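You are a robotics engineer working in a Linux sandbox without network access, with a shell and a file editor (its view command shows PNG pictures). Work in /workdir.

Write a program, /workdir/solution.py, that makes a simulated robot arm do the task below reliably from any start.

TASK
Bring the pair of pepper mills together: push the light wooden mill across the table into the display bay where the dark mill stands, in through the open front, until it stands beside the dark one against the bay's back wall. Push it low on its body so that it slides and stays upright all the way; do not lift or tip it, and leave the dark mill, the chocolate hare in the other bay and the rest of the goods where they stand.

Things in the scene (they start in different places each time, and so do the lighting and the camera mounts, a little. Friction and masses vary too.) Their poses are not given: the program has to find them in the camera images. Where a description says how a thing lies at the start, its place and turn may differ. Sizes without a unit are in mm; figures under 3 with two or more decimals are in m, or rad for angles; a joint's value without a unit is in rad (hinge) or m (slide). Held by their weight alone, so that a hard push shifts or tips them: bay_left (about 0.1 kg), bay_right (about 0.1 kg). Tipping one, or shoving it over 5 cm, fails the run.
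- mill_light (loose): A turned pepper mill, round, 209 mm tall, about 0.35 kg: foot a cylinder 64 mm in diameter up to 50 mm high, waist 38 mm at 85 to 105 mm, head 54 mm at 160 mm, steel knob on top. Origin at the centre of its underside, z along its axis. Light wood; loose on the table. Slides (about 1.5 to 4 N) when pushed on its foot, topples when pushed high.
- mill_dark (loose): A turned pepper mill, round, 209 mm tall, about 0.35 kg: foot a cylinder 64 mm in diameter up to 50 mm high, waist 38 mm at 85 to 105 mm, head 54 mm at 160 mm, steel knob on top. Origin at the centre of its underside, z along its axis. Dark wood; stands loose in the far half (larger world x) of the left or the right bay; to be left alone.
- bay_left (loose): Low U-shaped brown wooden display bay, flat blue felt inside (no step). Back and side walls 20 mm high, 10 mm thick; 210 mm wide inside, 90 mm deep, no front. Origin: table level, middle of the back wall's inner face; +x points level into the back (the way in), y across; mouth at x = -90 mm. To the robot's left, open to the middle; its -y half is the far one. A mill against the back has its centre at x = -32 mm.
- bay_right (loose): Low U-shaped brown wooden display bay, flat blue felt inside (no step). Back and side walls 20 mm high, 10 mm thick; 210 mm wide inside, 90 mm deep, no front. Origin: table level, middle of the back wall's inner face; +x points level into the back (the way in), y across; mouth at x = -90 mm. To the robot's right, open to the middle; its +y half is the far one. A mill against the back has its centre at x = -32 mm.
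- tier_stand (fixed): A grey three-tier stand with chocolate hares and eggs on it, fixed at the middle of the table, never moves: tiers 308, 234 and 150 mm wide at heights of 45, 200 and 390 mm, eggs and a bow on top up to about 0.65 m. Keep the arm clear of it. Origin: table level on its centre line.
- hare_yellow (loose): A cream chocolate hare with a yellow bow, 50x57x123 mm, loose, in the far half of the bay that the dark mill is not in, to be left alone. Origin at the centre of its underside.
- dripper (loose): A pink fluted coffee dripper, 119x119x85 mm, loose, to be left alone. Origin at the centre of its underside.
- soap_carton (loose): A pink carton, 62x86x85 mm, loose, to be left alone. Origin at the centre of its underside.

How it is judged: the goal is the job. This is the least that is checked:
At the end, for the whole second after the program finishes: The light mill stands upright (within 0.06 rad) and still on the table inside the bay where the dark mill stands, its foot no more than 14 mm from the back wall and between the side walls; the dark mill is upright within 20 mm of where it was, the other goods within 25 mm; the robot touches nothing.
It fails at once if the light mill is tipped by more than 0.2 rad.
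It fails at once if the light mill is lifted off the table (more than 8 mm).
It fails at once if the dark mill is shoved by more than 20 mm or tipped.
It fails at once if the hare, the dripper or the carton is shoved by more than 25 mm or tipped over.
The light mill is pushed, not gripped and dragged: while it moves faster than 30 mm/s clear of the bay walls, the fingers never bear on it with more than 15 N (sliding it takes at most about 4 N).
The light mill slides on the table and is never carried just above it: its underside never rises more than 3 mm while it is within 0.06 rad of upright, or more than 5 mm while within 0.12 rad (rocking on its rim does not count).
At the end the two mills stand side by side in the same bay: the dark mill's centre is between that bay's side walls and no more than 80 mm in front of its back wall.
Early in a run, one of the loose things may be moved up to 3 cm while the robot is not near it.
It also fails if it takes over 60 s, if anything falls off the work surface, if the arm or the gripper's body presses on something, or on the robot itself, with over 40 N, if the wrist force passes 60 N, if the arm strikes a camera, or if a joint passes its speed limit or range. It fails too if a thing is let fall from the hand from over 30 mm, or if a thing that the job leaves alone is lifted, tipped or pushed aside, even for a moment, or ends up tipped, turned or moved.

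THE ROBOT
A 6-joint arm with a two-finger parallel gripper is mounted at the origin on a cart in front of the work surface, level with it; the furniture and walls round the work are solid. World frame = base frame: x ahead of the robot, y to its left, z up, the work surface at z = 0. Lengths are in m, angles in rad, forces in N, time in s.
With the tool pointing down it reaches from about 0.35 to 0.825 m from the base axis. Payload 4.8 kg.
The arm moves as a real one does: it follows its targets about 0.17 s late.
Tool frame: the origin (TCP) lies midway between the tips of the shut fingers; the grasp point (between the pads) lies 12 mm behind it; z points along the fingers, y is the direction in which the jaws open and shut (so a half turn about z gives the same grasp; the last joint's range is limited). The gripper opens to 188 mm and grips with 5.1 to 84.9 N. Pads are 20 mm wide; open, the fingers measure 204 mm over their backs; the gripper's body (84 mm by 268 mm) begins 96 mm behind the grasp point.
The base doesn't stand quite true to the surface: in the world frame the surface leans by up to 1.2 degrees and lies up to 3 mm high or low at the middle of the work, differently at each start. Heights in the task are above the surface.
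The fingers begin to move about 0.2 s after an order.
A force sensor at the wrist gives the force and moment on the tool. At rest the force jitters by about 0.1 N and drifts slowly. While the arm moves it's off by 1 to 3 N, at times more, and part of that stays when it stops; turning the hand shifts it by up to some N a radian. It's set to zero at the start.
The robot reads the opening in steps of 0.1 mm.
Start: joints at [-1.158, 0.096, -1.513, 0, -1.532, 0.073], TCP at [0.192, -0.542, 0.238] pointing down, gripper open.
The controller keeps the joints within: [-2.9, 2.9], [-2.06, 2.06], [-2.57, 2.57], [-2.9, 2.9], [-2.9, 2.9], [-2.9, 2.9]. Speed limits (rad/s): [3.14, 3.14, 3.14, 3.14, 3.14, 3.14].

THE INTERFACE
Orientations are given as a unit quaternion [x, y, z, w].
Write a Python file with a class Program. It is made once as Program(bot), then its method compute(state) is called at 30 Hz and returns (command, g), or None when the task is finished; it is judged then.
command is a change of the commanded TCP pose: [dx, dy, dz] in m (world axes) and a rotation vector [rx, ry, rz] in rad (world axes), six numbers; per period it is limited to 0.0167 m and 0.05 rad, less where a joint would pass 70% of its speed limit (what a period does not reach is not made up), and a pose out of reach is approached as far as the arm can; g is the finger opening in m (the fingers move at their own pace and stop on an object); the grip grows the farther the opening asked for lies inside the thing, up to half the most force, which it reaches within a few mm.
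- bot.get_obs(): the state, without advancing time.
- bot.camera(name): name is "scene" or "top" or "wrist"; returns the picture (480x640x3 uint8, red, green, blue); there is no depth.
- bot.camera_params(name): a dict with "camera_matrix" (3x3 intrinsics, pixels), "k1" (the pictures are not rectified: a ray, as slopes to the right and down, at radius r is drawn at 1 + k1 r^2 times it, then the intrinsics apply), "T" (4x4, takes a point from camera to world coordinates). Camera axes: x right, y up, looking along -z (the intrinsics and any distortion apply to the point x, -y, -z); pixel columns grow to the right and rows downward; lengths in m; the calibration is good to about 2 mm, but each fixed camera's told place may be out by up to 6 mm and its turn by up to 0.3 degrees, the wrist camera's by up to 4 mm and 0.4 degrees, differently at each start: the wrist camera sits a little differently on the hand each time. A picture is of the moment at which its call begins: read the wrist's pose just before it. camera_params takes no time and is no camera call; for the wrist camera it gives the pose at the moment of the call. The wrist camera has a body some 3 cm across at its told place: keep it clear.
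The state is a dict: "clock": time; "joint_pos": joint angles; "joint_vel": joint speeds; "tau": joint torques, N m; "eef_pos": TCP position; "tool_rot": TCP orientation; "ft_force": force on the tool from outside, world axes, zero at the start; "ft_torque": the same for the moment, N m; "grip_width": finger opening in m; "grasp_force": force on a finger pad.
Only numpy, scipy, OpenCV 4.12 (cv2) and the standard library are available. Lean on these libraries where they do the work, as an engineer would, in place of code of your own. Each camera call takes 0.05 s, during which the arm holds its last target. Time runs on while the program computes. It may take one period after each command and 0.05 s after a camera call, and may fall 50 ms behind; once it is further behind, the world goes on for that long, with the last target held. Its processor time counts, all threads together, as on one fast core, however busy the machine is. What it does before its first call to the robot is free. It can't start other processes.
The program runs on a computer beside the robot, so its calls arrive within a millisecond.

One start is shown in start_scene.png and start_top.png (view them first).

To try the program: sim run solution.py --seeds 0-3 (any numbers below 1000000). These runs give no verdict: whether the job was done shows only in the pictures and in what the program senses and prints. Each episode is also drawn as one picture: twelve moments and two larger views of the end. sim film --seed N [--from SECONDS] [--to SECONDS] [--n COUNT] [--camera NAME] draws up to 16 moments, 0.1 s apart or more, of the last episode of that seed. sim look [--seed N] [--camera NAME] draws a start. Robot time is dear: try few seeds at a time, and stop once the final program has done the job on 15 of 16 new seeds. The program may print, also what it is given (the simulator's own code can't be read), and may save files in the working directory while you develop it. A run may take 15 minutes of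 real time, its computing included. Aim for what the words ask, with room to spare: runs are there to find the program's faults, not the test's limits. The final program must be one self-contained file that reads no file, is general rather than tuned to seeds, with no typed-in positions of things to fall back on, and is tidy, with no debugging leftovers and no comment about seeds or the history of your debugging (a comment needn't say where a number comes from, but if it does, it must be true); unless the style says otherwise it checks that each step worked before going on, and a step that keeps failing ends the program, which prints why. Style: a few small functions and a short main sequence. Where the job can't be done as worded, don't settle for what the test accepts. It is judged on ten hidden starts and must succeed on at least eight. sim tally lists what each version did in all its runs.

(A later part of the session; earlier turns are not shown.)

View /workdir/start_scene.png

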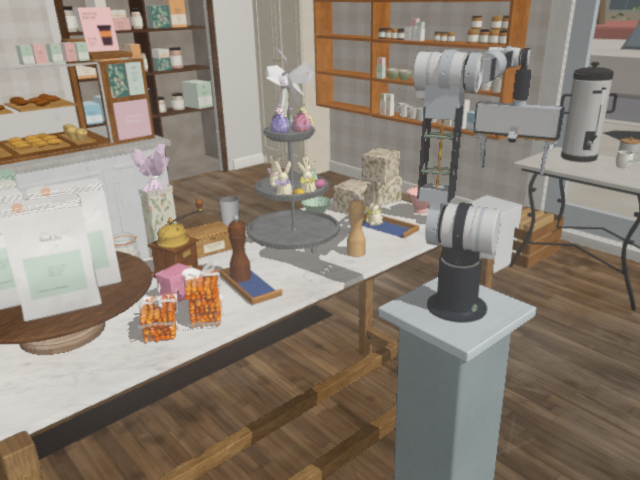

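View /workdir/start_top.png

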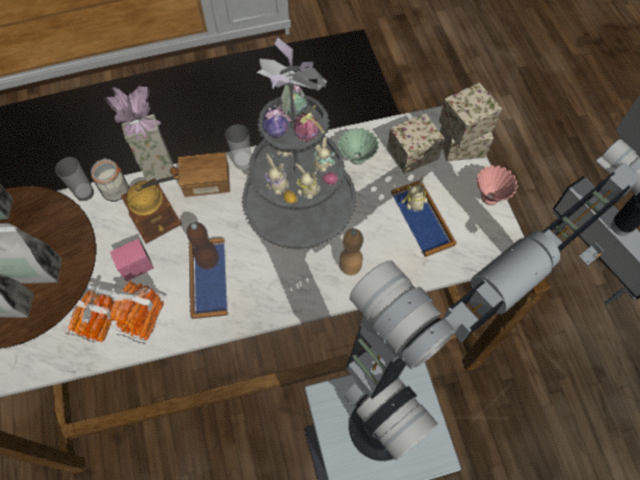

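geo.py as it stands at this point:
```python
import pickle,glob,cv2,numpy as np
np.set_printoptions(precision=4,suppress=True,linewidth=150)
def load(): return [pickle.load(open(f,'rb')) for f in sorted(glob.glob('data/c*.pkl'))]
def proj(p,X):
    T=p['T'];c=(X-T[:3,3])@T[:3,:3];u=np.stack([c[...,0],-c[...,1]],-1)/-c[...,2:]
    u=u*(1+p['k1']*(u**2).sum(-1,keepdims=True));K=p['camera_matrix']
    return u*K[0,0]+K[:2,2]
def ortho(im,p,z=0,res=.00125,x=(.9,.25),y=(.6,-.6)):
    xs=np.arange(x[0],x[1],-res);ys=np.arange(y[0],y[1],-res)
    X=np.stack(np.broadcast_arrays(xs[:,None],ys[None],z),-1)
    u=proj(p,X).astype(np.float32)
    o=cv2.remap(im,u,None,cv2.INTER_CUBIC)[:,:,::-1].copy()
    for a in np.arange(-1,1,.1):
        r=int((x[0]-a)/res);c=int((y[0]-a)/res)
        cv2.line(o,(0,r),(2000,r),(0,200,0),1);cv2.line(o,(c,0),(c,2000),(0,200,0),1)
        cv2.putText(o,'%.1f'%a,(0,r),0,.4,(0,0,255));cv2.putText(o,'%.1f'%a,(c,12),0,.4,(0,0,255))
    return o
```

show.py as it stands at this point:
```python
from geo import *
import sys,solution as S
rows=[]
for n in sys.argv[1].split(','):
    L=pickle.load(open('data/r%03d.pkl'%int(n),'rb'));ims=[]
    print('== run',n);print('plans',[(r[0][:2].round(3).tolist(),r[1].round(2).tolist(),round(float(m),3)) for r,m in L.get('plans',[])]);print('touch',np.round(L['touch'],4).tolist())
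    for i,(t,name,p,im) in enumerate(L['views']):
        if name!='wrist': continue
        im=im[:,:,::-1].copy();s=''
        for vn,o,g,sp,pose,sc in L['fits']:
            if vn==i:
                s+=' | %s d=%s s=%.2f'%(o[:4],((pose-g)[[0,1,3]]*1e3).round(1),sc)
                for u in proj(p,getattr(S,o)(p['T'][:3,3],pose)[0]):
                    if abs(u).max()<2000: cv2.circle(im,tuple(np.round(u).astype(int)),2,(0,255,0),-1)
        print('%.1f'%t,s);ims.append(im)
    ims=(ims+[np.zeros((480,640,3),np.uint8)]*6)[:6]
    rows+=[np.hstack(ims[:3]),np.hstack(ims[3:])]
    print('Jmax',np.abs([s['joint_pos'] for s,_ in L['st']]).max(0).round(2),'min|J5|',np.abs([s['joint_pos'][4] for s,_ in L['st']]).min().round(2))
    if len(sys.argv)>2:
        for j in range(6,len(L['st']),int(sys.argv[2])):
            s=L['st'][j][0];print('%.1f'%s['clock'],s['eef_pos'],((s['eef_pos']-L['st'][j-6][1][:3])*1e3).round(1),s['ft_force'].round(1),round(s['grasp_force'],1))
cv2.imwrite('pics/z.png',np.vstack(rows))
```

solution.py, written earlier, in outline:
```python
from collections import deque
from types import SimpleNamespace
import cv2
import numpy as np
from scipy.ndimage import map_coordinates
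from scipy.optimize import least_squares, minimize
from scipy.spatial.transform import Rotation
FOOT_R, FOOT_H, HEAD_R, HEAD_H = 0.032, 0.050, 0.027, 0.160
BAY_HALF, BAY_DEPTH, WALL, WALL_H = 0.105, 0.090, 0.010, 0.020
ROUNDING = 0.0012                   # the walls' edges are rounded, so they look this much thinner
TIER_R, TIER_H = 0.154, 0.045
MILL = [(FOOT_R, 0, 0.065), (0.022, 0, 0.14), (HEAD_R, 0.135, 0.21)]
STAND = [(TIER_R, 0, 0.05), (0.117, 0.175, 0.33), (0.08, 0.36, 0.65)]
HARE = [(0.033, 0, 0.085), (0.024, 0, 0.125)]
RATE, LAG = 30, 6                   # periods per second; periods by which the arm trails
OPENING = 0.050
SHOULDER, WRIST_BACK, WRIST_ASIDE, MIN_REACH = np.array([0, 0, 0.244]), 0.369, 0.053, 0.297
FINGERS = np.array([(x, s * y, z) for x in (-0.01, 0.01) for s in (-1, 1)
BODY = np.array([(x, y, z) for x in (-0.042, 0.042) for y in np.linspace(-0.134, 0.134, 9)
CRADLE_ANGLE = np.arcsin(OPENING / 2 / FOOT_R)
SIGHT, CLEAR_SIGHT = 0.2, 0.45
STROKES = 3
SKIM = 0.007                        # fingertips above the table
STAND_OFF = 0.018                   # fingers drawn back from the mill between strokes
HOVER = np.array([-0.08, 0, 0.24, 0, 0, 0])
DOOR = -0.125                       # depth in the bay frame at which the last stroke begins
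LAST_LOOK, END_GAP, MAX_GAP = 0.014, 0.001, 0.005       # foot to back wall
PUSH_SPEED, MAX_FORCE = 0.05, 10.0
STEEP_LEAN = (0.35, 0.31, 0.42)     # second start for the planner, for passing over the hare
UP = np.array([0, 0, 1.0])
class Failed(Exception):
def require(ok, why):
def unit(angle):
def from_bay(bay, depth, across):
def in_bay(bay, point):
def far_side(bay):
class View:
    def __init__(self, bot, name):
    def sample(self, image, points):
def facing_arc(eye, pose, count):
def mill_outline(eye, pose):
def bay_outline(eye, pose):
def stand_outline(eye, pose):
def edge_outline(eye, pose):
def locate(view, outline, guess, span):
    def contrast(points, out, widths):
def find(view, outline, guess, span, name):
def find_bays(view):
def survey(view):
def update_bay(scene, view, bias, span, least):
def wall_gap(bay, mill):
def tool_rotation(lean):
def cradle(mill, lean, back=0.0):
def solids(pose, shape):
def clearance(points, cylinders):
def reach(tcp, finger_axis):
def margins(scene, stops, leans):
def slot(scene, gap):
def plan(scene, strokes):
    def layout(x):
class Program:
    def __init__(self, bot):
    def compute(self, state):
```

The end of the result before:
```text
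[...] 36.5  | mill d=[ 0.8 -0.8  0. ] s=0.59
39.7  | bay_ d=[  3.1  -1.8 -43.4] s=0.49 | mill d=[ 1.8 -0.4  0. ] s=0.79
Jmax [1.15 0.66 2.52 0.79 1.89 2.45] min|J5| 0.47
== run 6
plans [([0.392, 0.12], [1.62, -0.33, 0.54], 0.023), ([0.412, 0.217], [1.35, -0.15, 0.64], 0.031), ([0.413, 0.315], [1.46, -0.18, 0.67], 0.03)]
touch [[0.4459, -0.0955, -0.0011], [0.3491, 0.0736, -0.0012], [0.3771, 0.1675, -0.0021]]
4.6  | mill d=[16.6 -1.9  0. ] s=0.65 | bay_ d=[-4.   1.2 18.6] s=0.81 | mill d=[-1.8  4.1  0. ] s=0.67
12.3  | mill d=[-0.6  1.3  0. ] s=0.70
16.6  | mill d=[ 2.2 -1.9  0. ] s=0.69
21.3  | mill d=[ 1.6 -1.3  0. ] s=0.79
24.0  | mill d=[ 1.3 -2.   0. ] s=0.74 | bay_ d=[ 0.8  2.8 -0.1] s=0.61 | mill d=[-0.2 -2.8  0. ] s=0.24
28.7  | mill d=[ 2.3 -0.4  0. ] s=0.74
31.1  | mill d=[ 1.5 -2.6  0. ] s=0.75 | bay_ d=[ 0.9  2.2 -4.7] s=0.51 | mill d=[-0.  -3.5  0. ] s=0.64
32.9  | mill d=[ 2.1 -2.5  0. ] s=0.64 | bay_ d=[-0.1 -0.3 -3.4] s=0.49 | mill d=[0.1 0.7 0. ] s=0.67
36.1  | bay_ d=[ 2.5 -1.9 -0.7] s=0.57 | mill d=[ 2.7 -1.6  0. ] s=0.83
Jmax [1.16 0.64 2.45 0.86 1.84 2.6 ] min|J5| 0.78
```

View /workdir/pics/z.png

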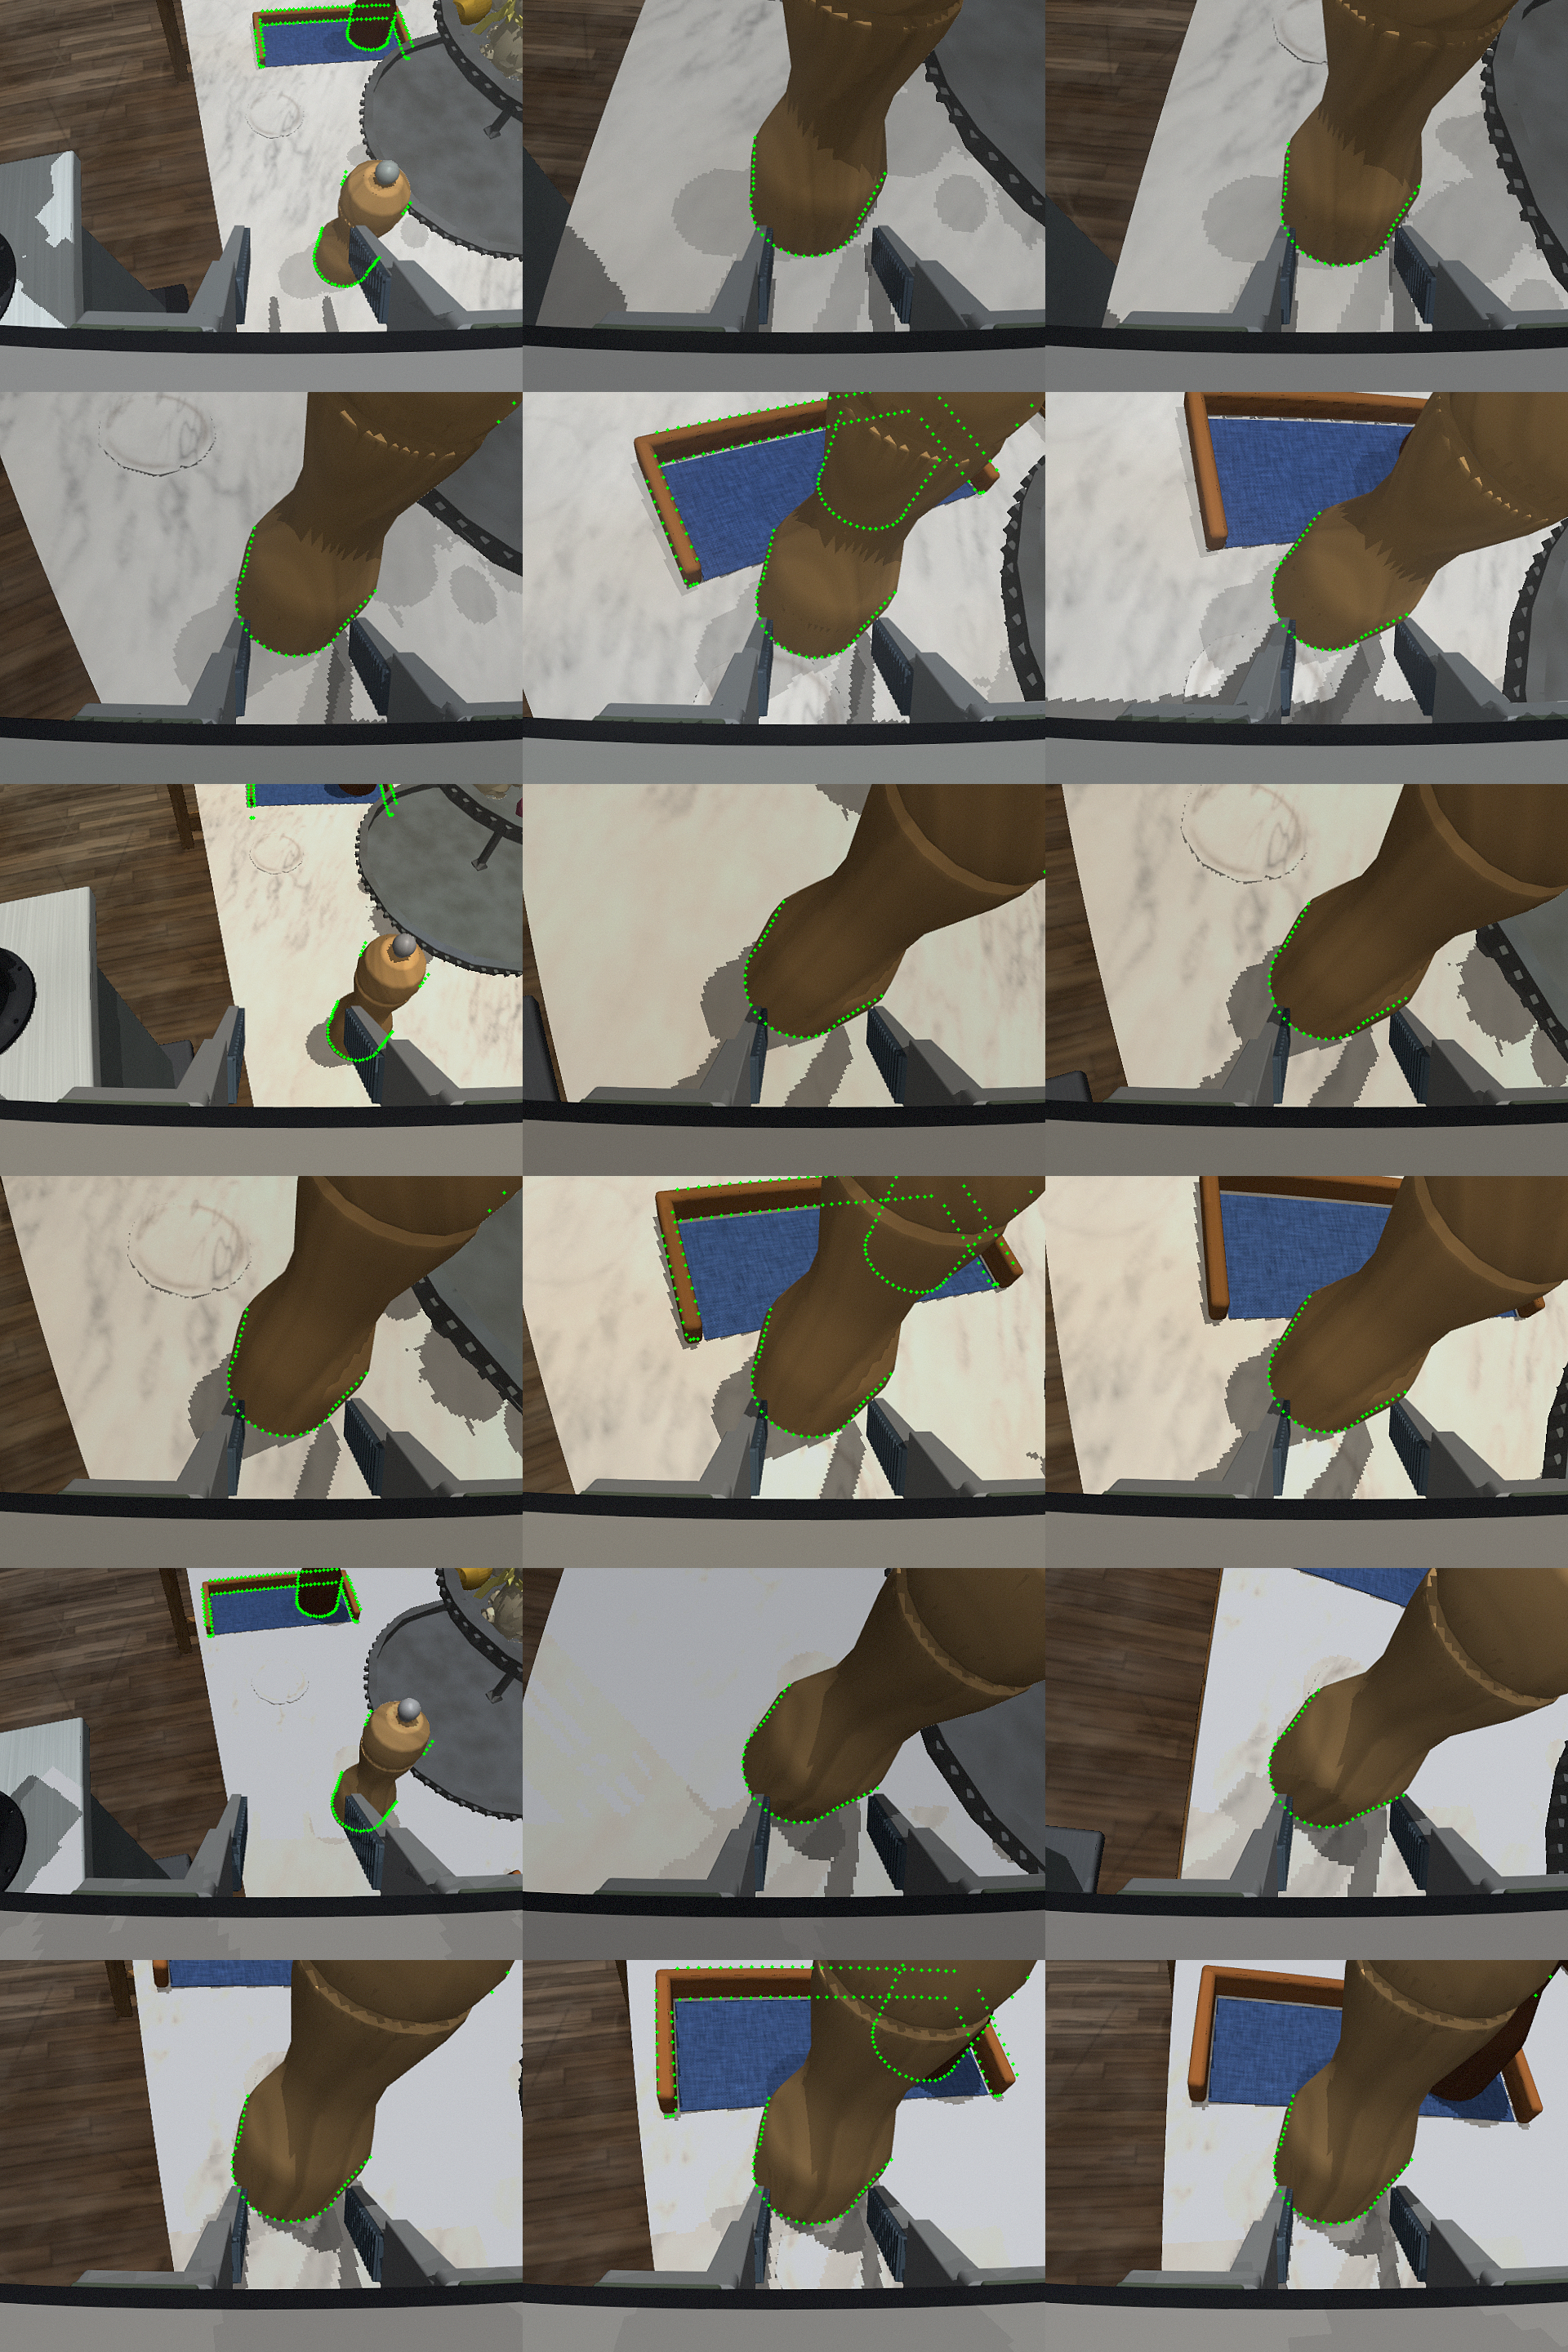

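```bash
cd /workdir; cat > t7.py <<'E'
from geo import *
import solution as S,sys
T=[]
for a in sys.argv[1:]:
    n,i=map(int,a.split(':'))
    L=pickle.load(open('data/r%03d.pkl'%n,'rb'));vw=L['views'][i];i%=len(L['views']);im=cv2.resize(vw[3][:,:,::-1],None,fx=2,fy=2,interpolation=cv2.INTER_CUBIC);got={}
    for vn,o,g,sp,p,sc in L['fits']:
        if vn==i:
            got.setdefault(o,p)
            for u in proj(vw[2],getattr(S,o)(vw[2]['T'][:3,3],p)[0]):
                if abs(u).max()<2000: cv2.circle(im,tuple(np.round(2*u+.5).astype(int)),2,(0,255,0),-1)
    print(a,got,S.wall_gap(got['bay_outline'],got['mill_outline']))
    T.append(im[150:760,280:1240])
cv2.imwrite('pics/z.png',np.vstack([np.hstack(T[i:i+2]) for i in range(0,len(T),2)]))
E
python3 t7.py 5:7 5:8 5:10 5:12 4:8 4:9; python3 show.py 5 6 >/tmp/o; cp pics/z.png pics/y.png; python3 t7.py 5:7 5:8 5:10 5:12 4:8 4:9 >/dev/null; awk '$1>29 && $1<38 && /^[0-9.]+ \[/' /tmp/o
```

View /workdir/pics/z.png

```text
5:7 {'mill_outline': array([0.4818, 0.2994, 0.0036, 0.    ]), 'bay_outline': array([0.5244, 0.3374, 0.0042, 1.4206])} 0.011962286088193393
5:8 {'mill_outline': array([0.4837, 0.3102, 0.0038, 0.    ]), 'bay_outline': array([0.5241, 0.34  , 0.0042, 1.4385])} 0.0028693032640797964
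5:10 {'mill_outline': array([0.4844, 0.315 , 0.0038, 0.    ]), 'bay_outline': array([0.5241, 0.3456, 0.0043, 1.4346])} 0.0036989729134654856
5:12 {'bay_outline': array([0.5263, 0.3446, 0.0043, 1.3912]), 'mill_outline': array([0.4857, 0.3181, 0.0039, 0.    ])} 0.001330095471566456
4:8 {'mill_outline': array([0.4986, 0.2938, 0.0012, 0.    ]), 'bay_outline': array([0.5421, 0.3223, 0.0013, 1.4604])} 0.0011195793258880274
4:9 {'bay_outline': array([0.542 , 0.3233, 0.0013, 1.4693]), 'mill_outline': array([0.4999, 0.2947, 0.0012, 0.    ])} 0.0006996392328732504
29.1 [0.4423 0.1832 0.0254] [0.7 0.1 1.2] [-0.2 -0.1 -1.8] 0.0
29.3 [0.4432 0.1882 0.0244] [0.1 0.5 0.1] [-0.1  0.4 -1.2] 0.0
29.5 [0.444  0.1909 0.0241] [-0.1 -0.  -0.2] [-0.2 -0.8 -0.8] 0.3
29.7 [0.4443 0.1912 0.0241] [ 0.1  0.  -0.2] [ 0.  -0.8 -1. ] 0.3
30.0 [0.4443 0.1912 0.0241] [ 0.1  0.1 -0.2] [-0.1 -1.  -1.1] 0.3
30.2 [0.4449 0.1915 0.0241] [ 0.4 -0.3 -0.2] [-1.  -1.  -0.7] 0.6
30.4 [0.4477 0.1972 0.0244] [ 0.9 -0.9 -0. ] [ 0.2 -0.9 -1.5] 0.5
30.6 [0.4501 0.2077 0.0245] [-0.1  0.3  0. ] [ 0.5 -0.8 -1.5] 0.4
30.8 [0.4531 0.2175 0.0247] [-0.4  0.8  0. ] [-0.1 -1.1 -1.8] 0.5
31.0 [0.4566 0.2266 0.0249] [-0.3  0.7  0. ] [-0.2 -1.1 -2.2] 0.5
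31.2 [0.4602 0.2356 0.025 ] [-0.1  0.4  0.1] [-0.1 -0.5 -2.5] 0.5
31.4 [0.4637 0.2446 0.0252] [-0.   0.1  0.1] [-0.6 -0.6 -2.1] 0.5
31.6 [0.4671 0.2538 0.0253] [0.  0.1 0.1] [-0.9 -0.8 -1.2] 0.5
31.8 [0.4705 0.263  0.0255] [ 0.  -0.   0.1] [-0.7 -1.7 -1.1] 0.5
32.0 [0.4729 0.2697 0.0256] [-0.3 -0.7  0.1] [-0.3 -0.8 -0.9] 0.5
32.2 [0.4735 0.2713 0.0255] [-0.1 -0.2  0. ] [-0.6 -1.2 -0.9] 0.5
32.4 [0.4736 0.2716 0.0255] [ 0.1  0.1 -0. ] [-0.6 -1.1 -0.8] 0.5
32.6 [0.4736 0.2718 0.0255] [ 0.1  0.2 -0. ] [-0.6 -1.4 -0.8] 0.6
32.8 [0.4739 0.2735 0.0255] [ 0.1  0.2 -0. ] [-0.1 -1.2 -0.7] 0.5
33.0 [0.4743 0.2762 0.0256] [0.  0.1 0. ] [-0.2 -2.  -0.7] 0.5
33.2 [0.4747 0.2792 0.0256] [-0.  0. -0.] [ 0.4 -1.2 -1.1] 0.5
33.4 [0.475  0.2815 0.0257] [-0.1 -0.3 -0. ] [-0.1 -1.6 -0.4] 0.6
33.6 [0.4752 0.2822 0.0257] [-0.  -0.1 -0. ] [-0.2 -1.6 -0.3] 0.6
33.9 [0.4752 0.2824 0.0257] [-0.  0. -0.] [-0.2 -1.6 -0.4] 0.6
34.1 [0.4752 0.2825 0.0257] [-0.   0.1 -0. ] [-0.1 -1.7 -0.2] 0.6
34.3 [0.4753 0.2835 0.0257] [0.  0.1 0. ] [-0.3 -1.7 -0.5] 0.6
34.5 [0.4754 0.2841 0.0257] [-0.1 -0.1 -0. ] [-0.4 -1.7 -0.5] 0.6
34.7 [0.4754 0.2842 0.0257] [-0.  0. -0.] [-0.3 -1.5 -0.5] 0.6
34.9 [0.4755 0.2842 0.0257] [ 0.  0. -0.] [-0.5 -1.9 -0.5] 0.7
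35.1 [0.4756 0.2853 0.0257] [0.  0.2 0. ] [-0.1 -1.4 -0.2] 0.6
35.3 [0.4758 0.2868 0.0258] [-0.  -0.2  0. ] [-0.3 -1.4 -0.6] 0.6
35.5 [0.4758 0.2871 0.0258] [-0.  -0.1  0. ] [-0.2 -1.5 -0.5] 0.6
35.8 [0.4758 0.2871 0.0257] [-0. -0. -0.] [-0.3 -1.5 -0.4] 0.6
36.0 [0.4759 0.2875 0.0257] [ 0.   0.2 -0. ] [-0.3 -1.7 -0.4] 0.6
36.2 [0.4761 0.289  0.0258] [ 0. -0.  0.] [-0.6 -1.5 -0.8] 0.6
36.4 [0.4762 0.2897 0.0258] [-0.  -0.1  0. ] [-0.5 -1.3 -0.5] 0.6
36.6 [0.4762 0.2898 0.0258] [ 0. -0. -0.] [-0.5 -1.4 -0.7] 0.6
36.8 [0.4762 0.2898 0.0258] [0. 0. 0.] [-0.5 -1.3 -0.6] 0.6
37.0 [0.4762 0.2897 0.0265] [0.7 2.2 0.7] [-0.7  0.2 -2.4] 0.2
37.2 [0.4733 0.2825 0.0265] [0.1 1.8 0.7] [-0.1  0.2 -1.7] 0.0
37.4 [0.4706 0.2728 0.0257] [-0.2 -0.5 -0.1] [ 0.6  0.  -2.1] 0.0
37.6 [0.4682 0.2647 0.0255] [-0.2 -1.3 -0.3] [ 0.1  0.3 -1.6] 0.0
37.8 [0.466  0.2581 0.0254] [-0.1 -0.8 -0.4] [ 0.1 -0.2 -1.2] 0.0
```

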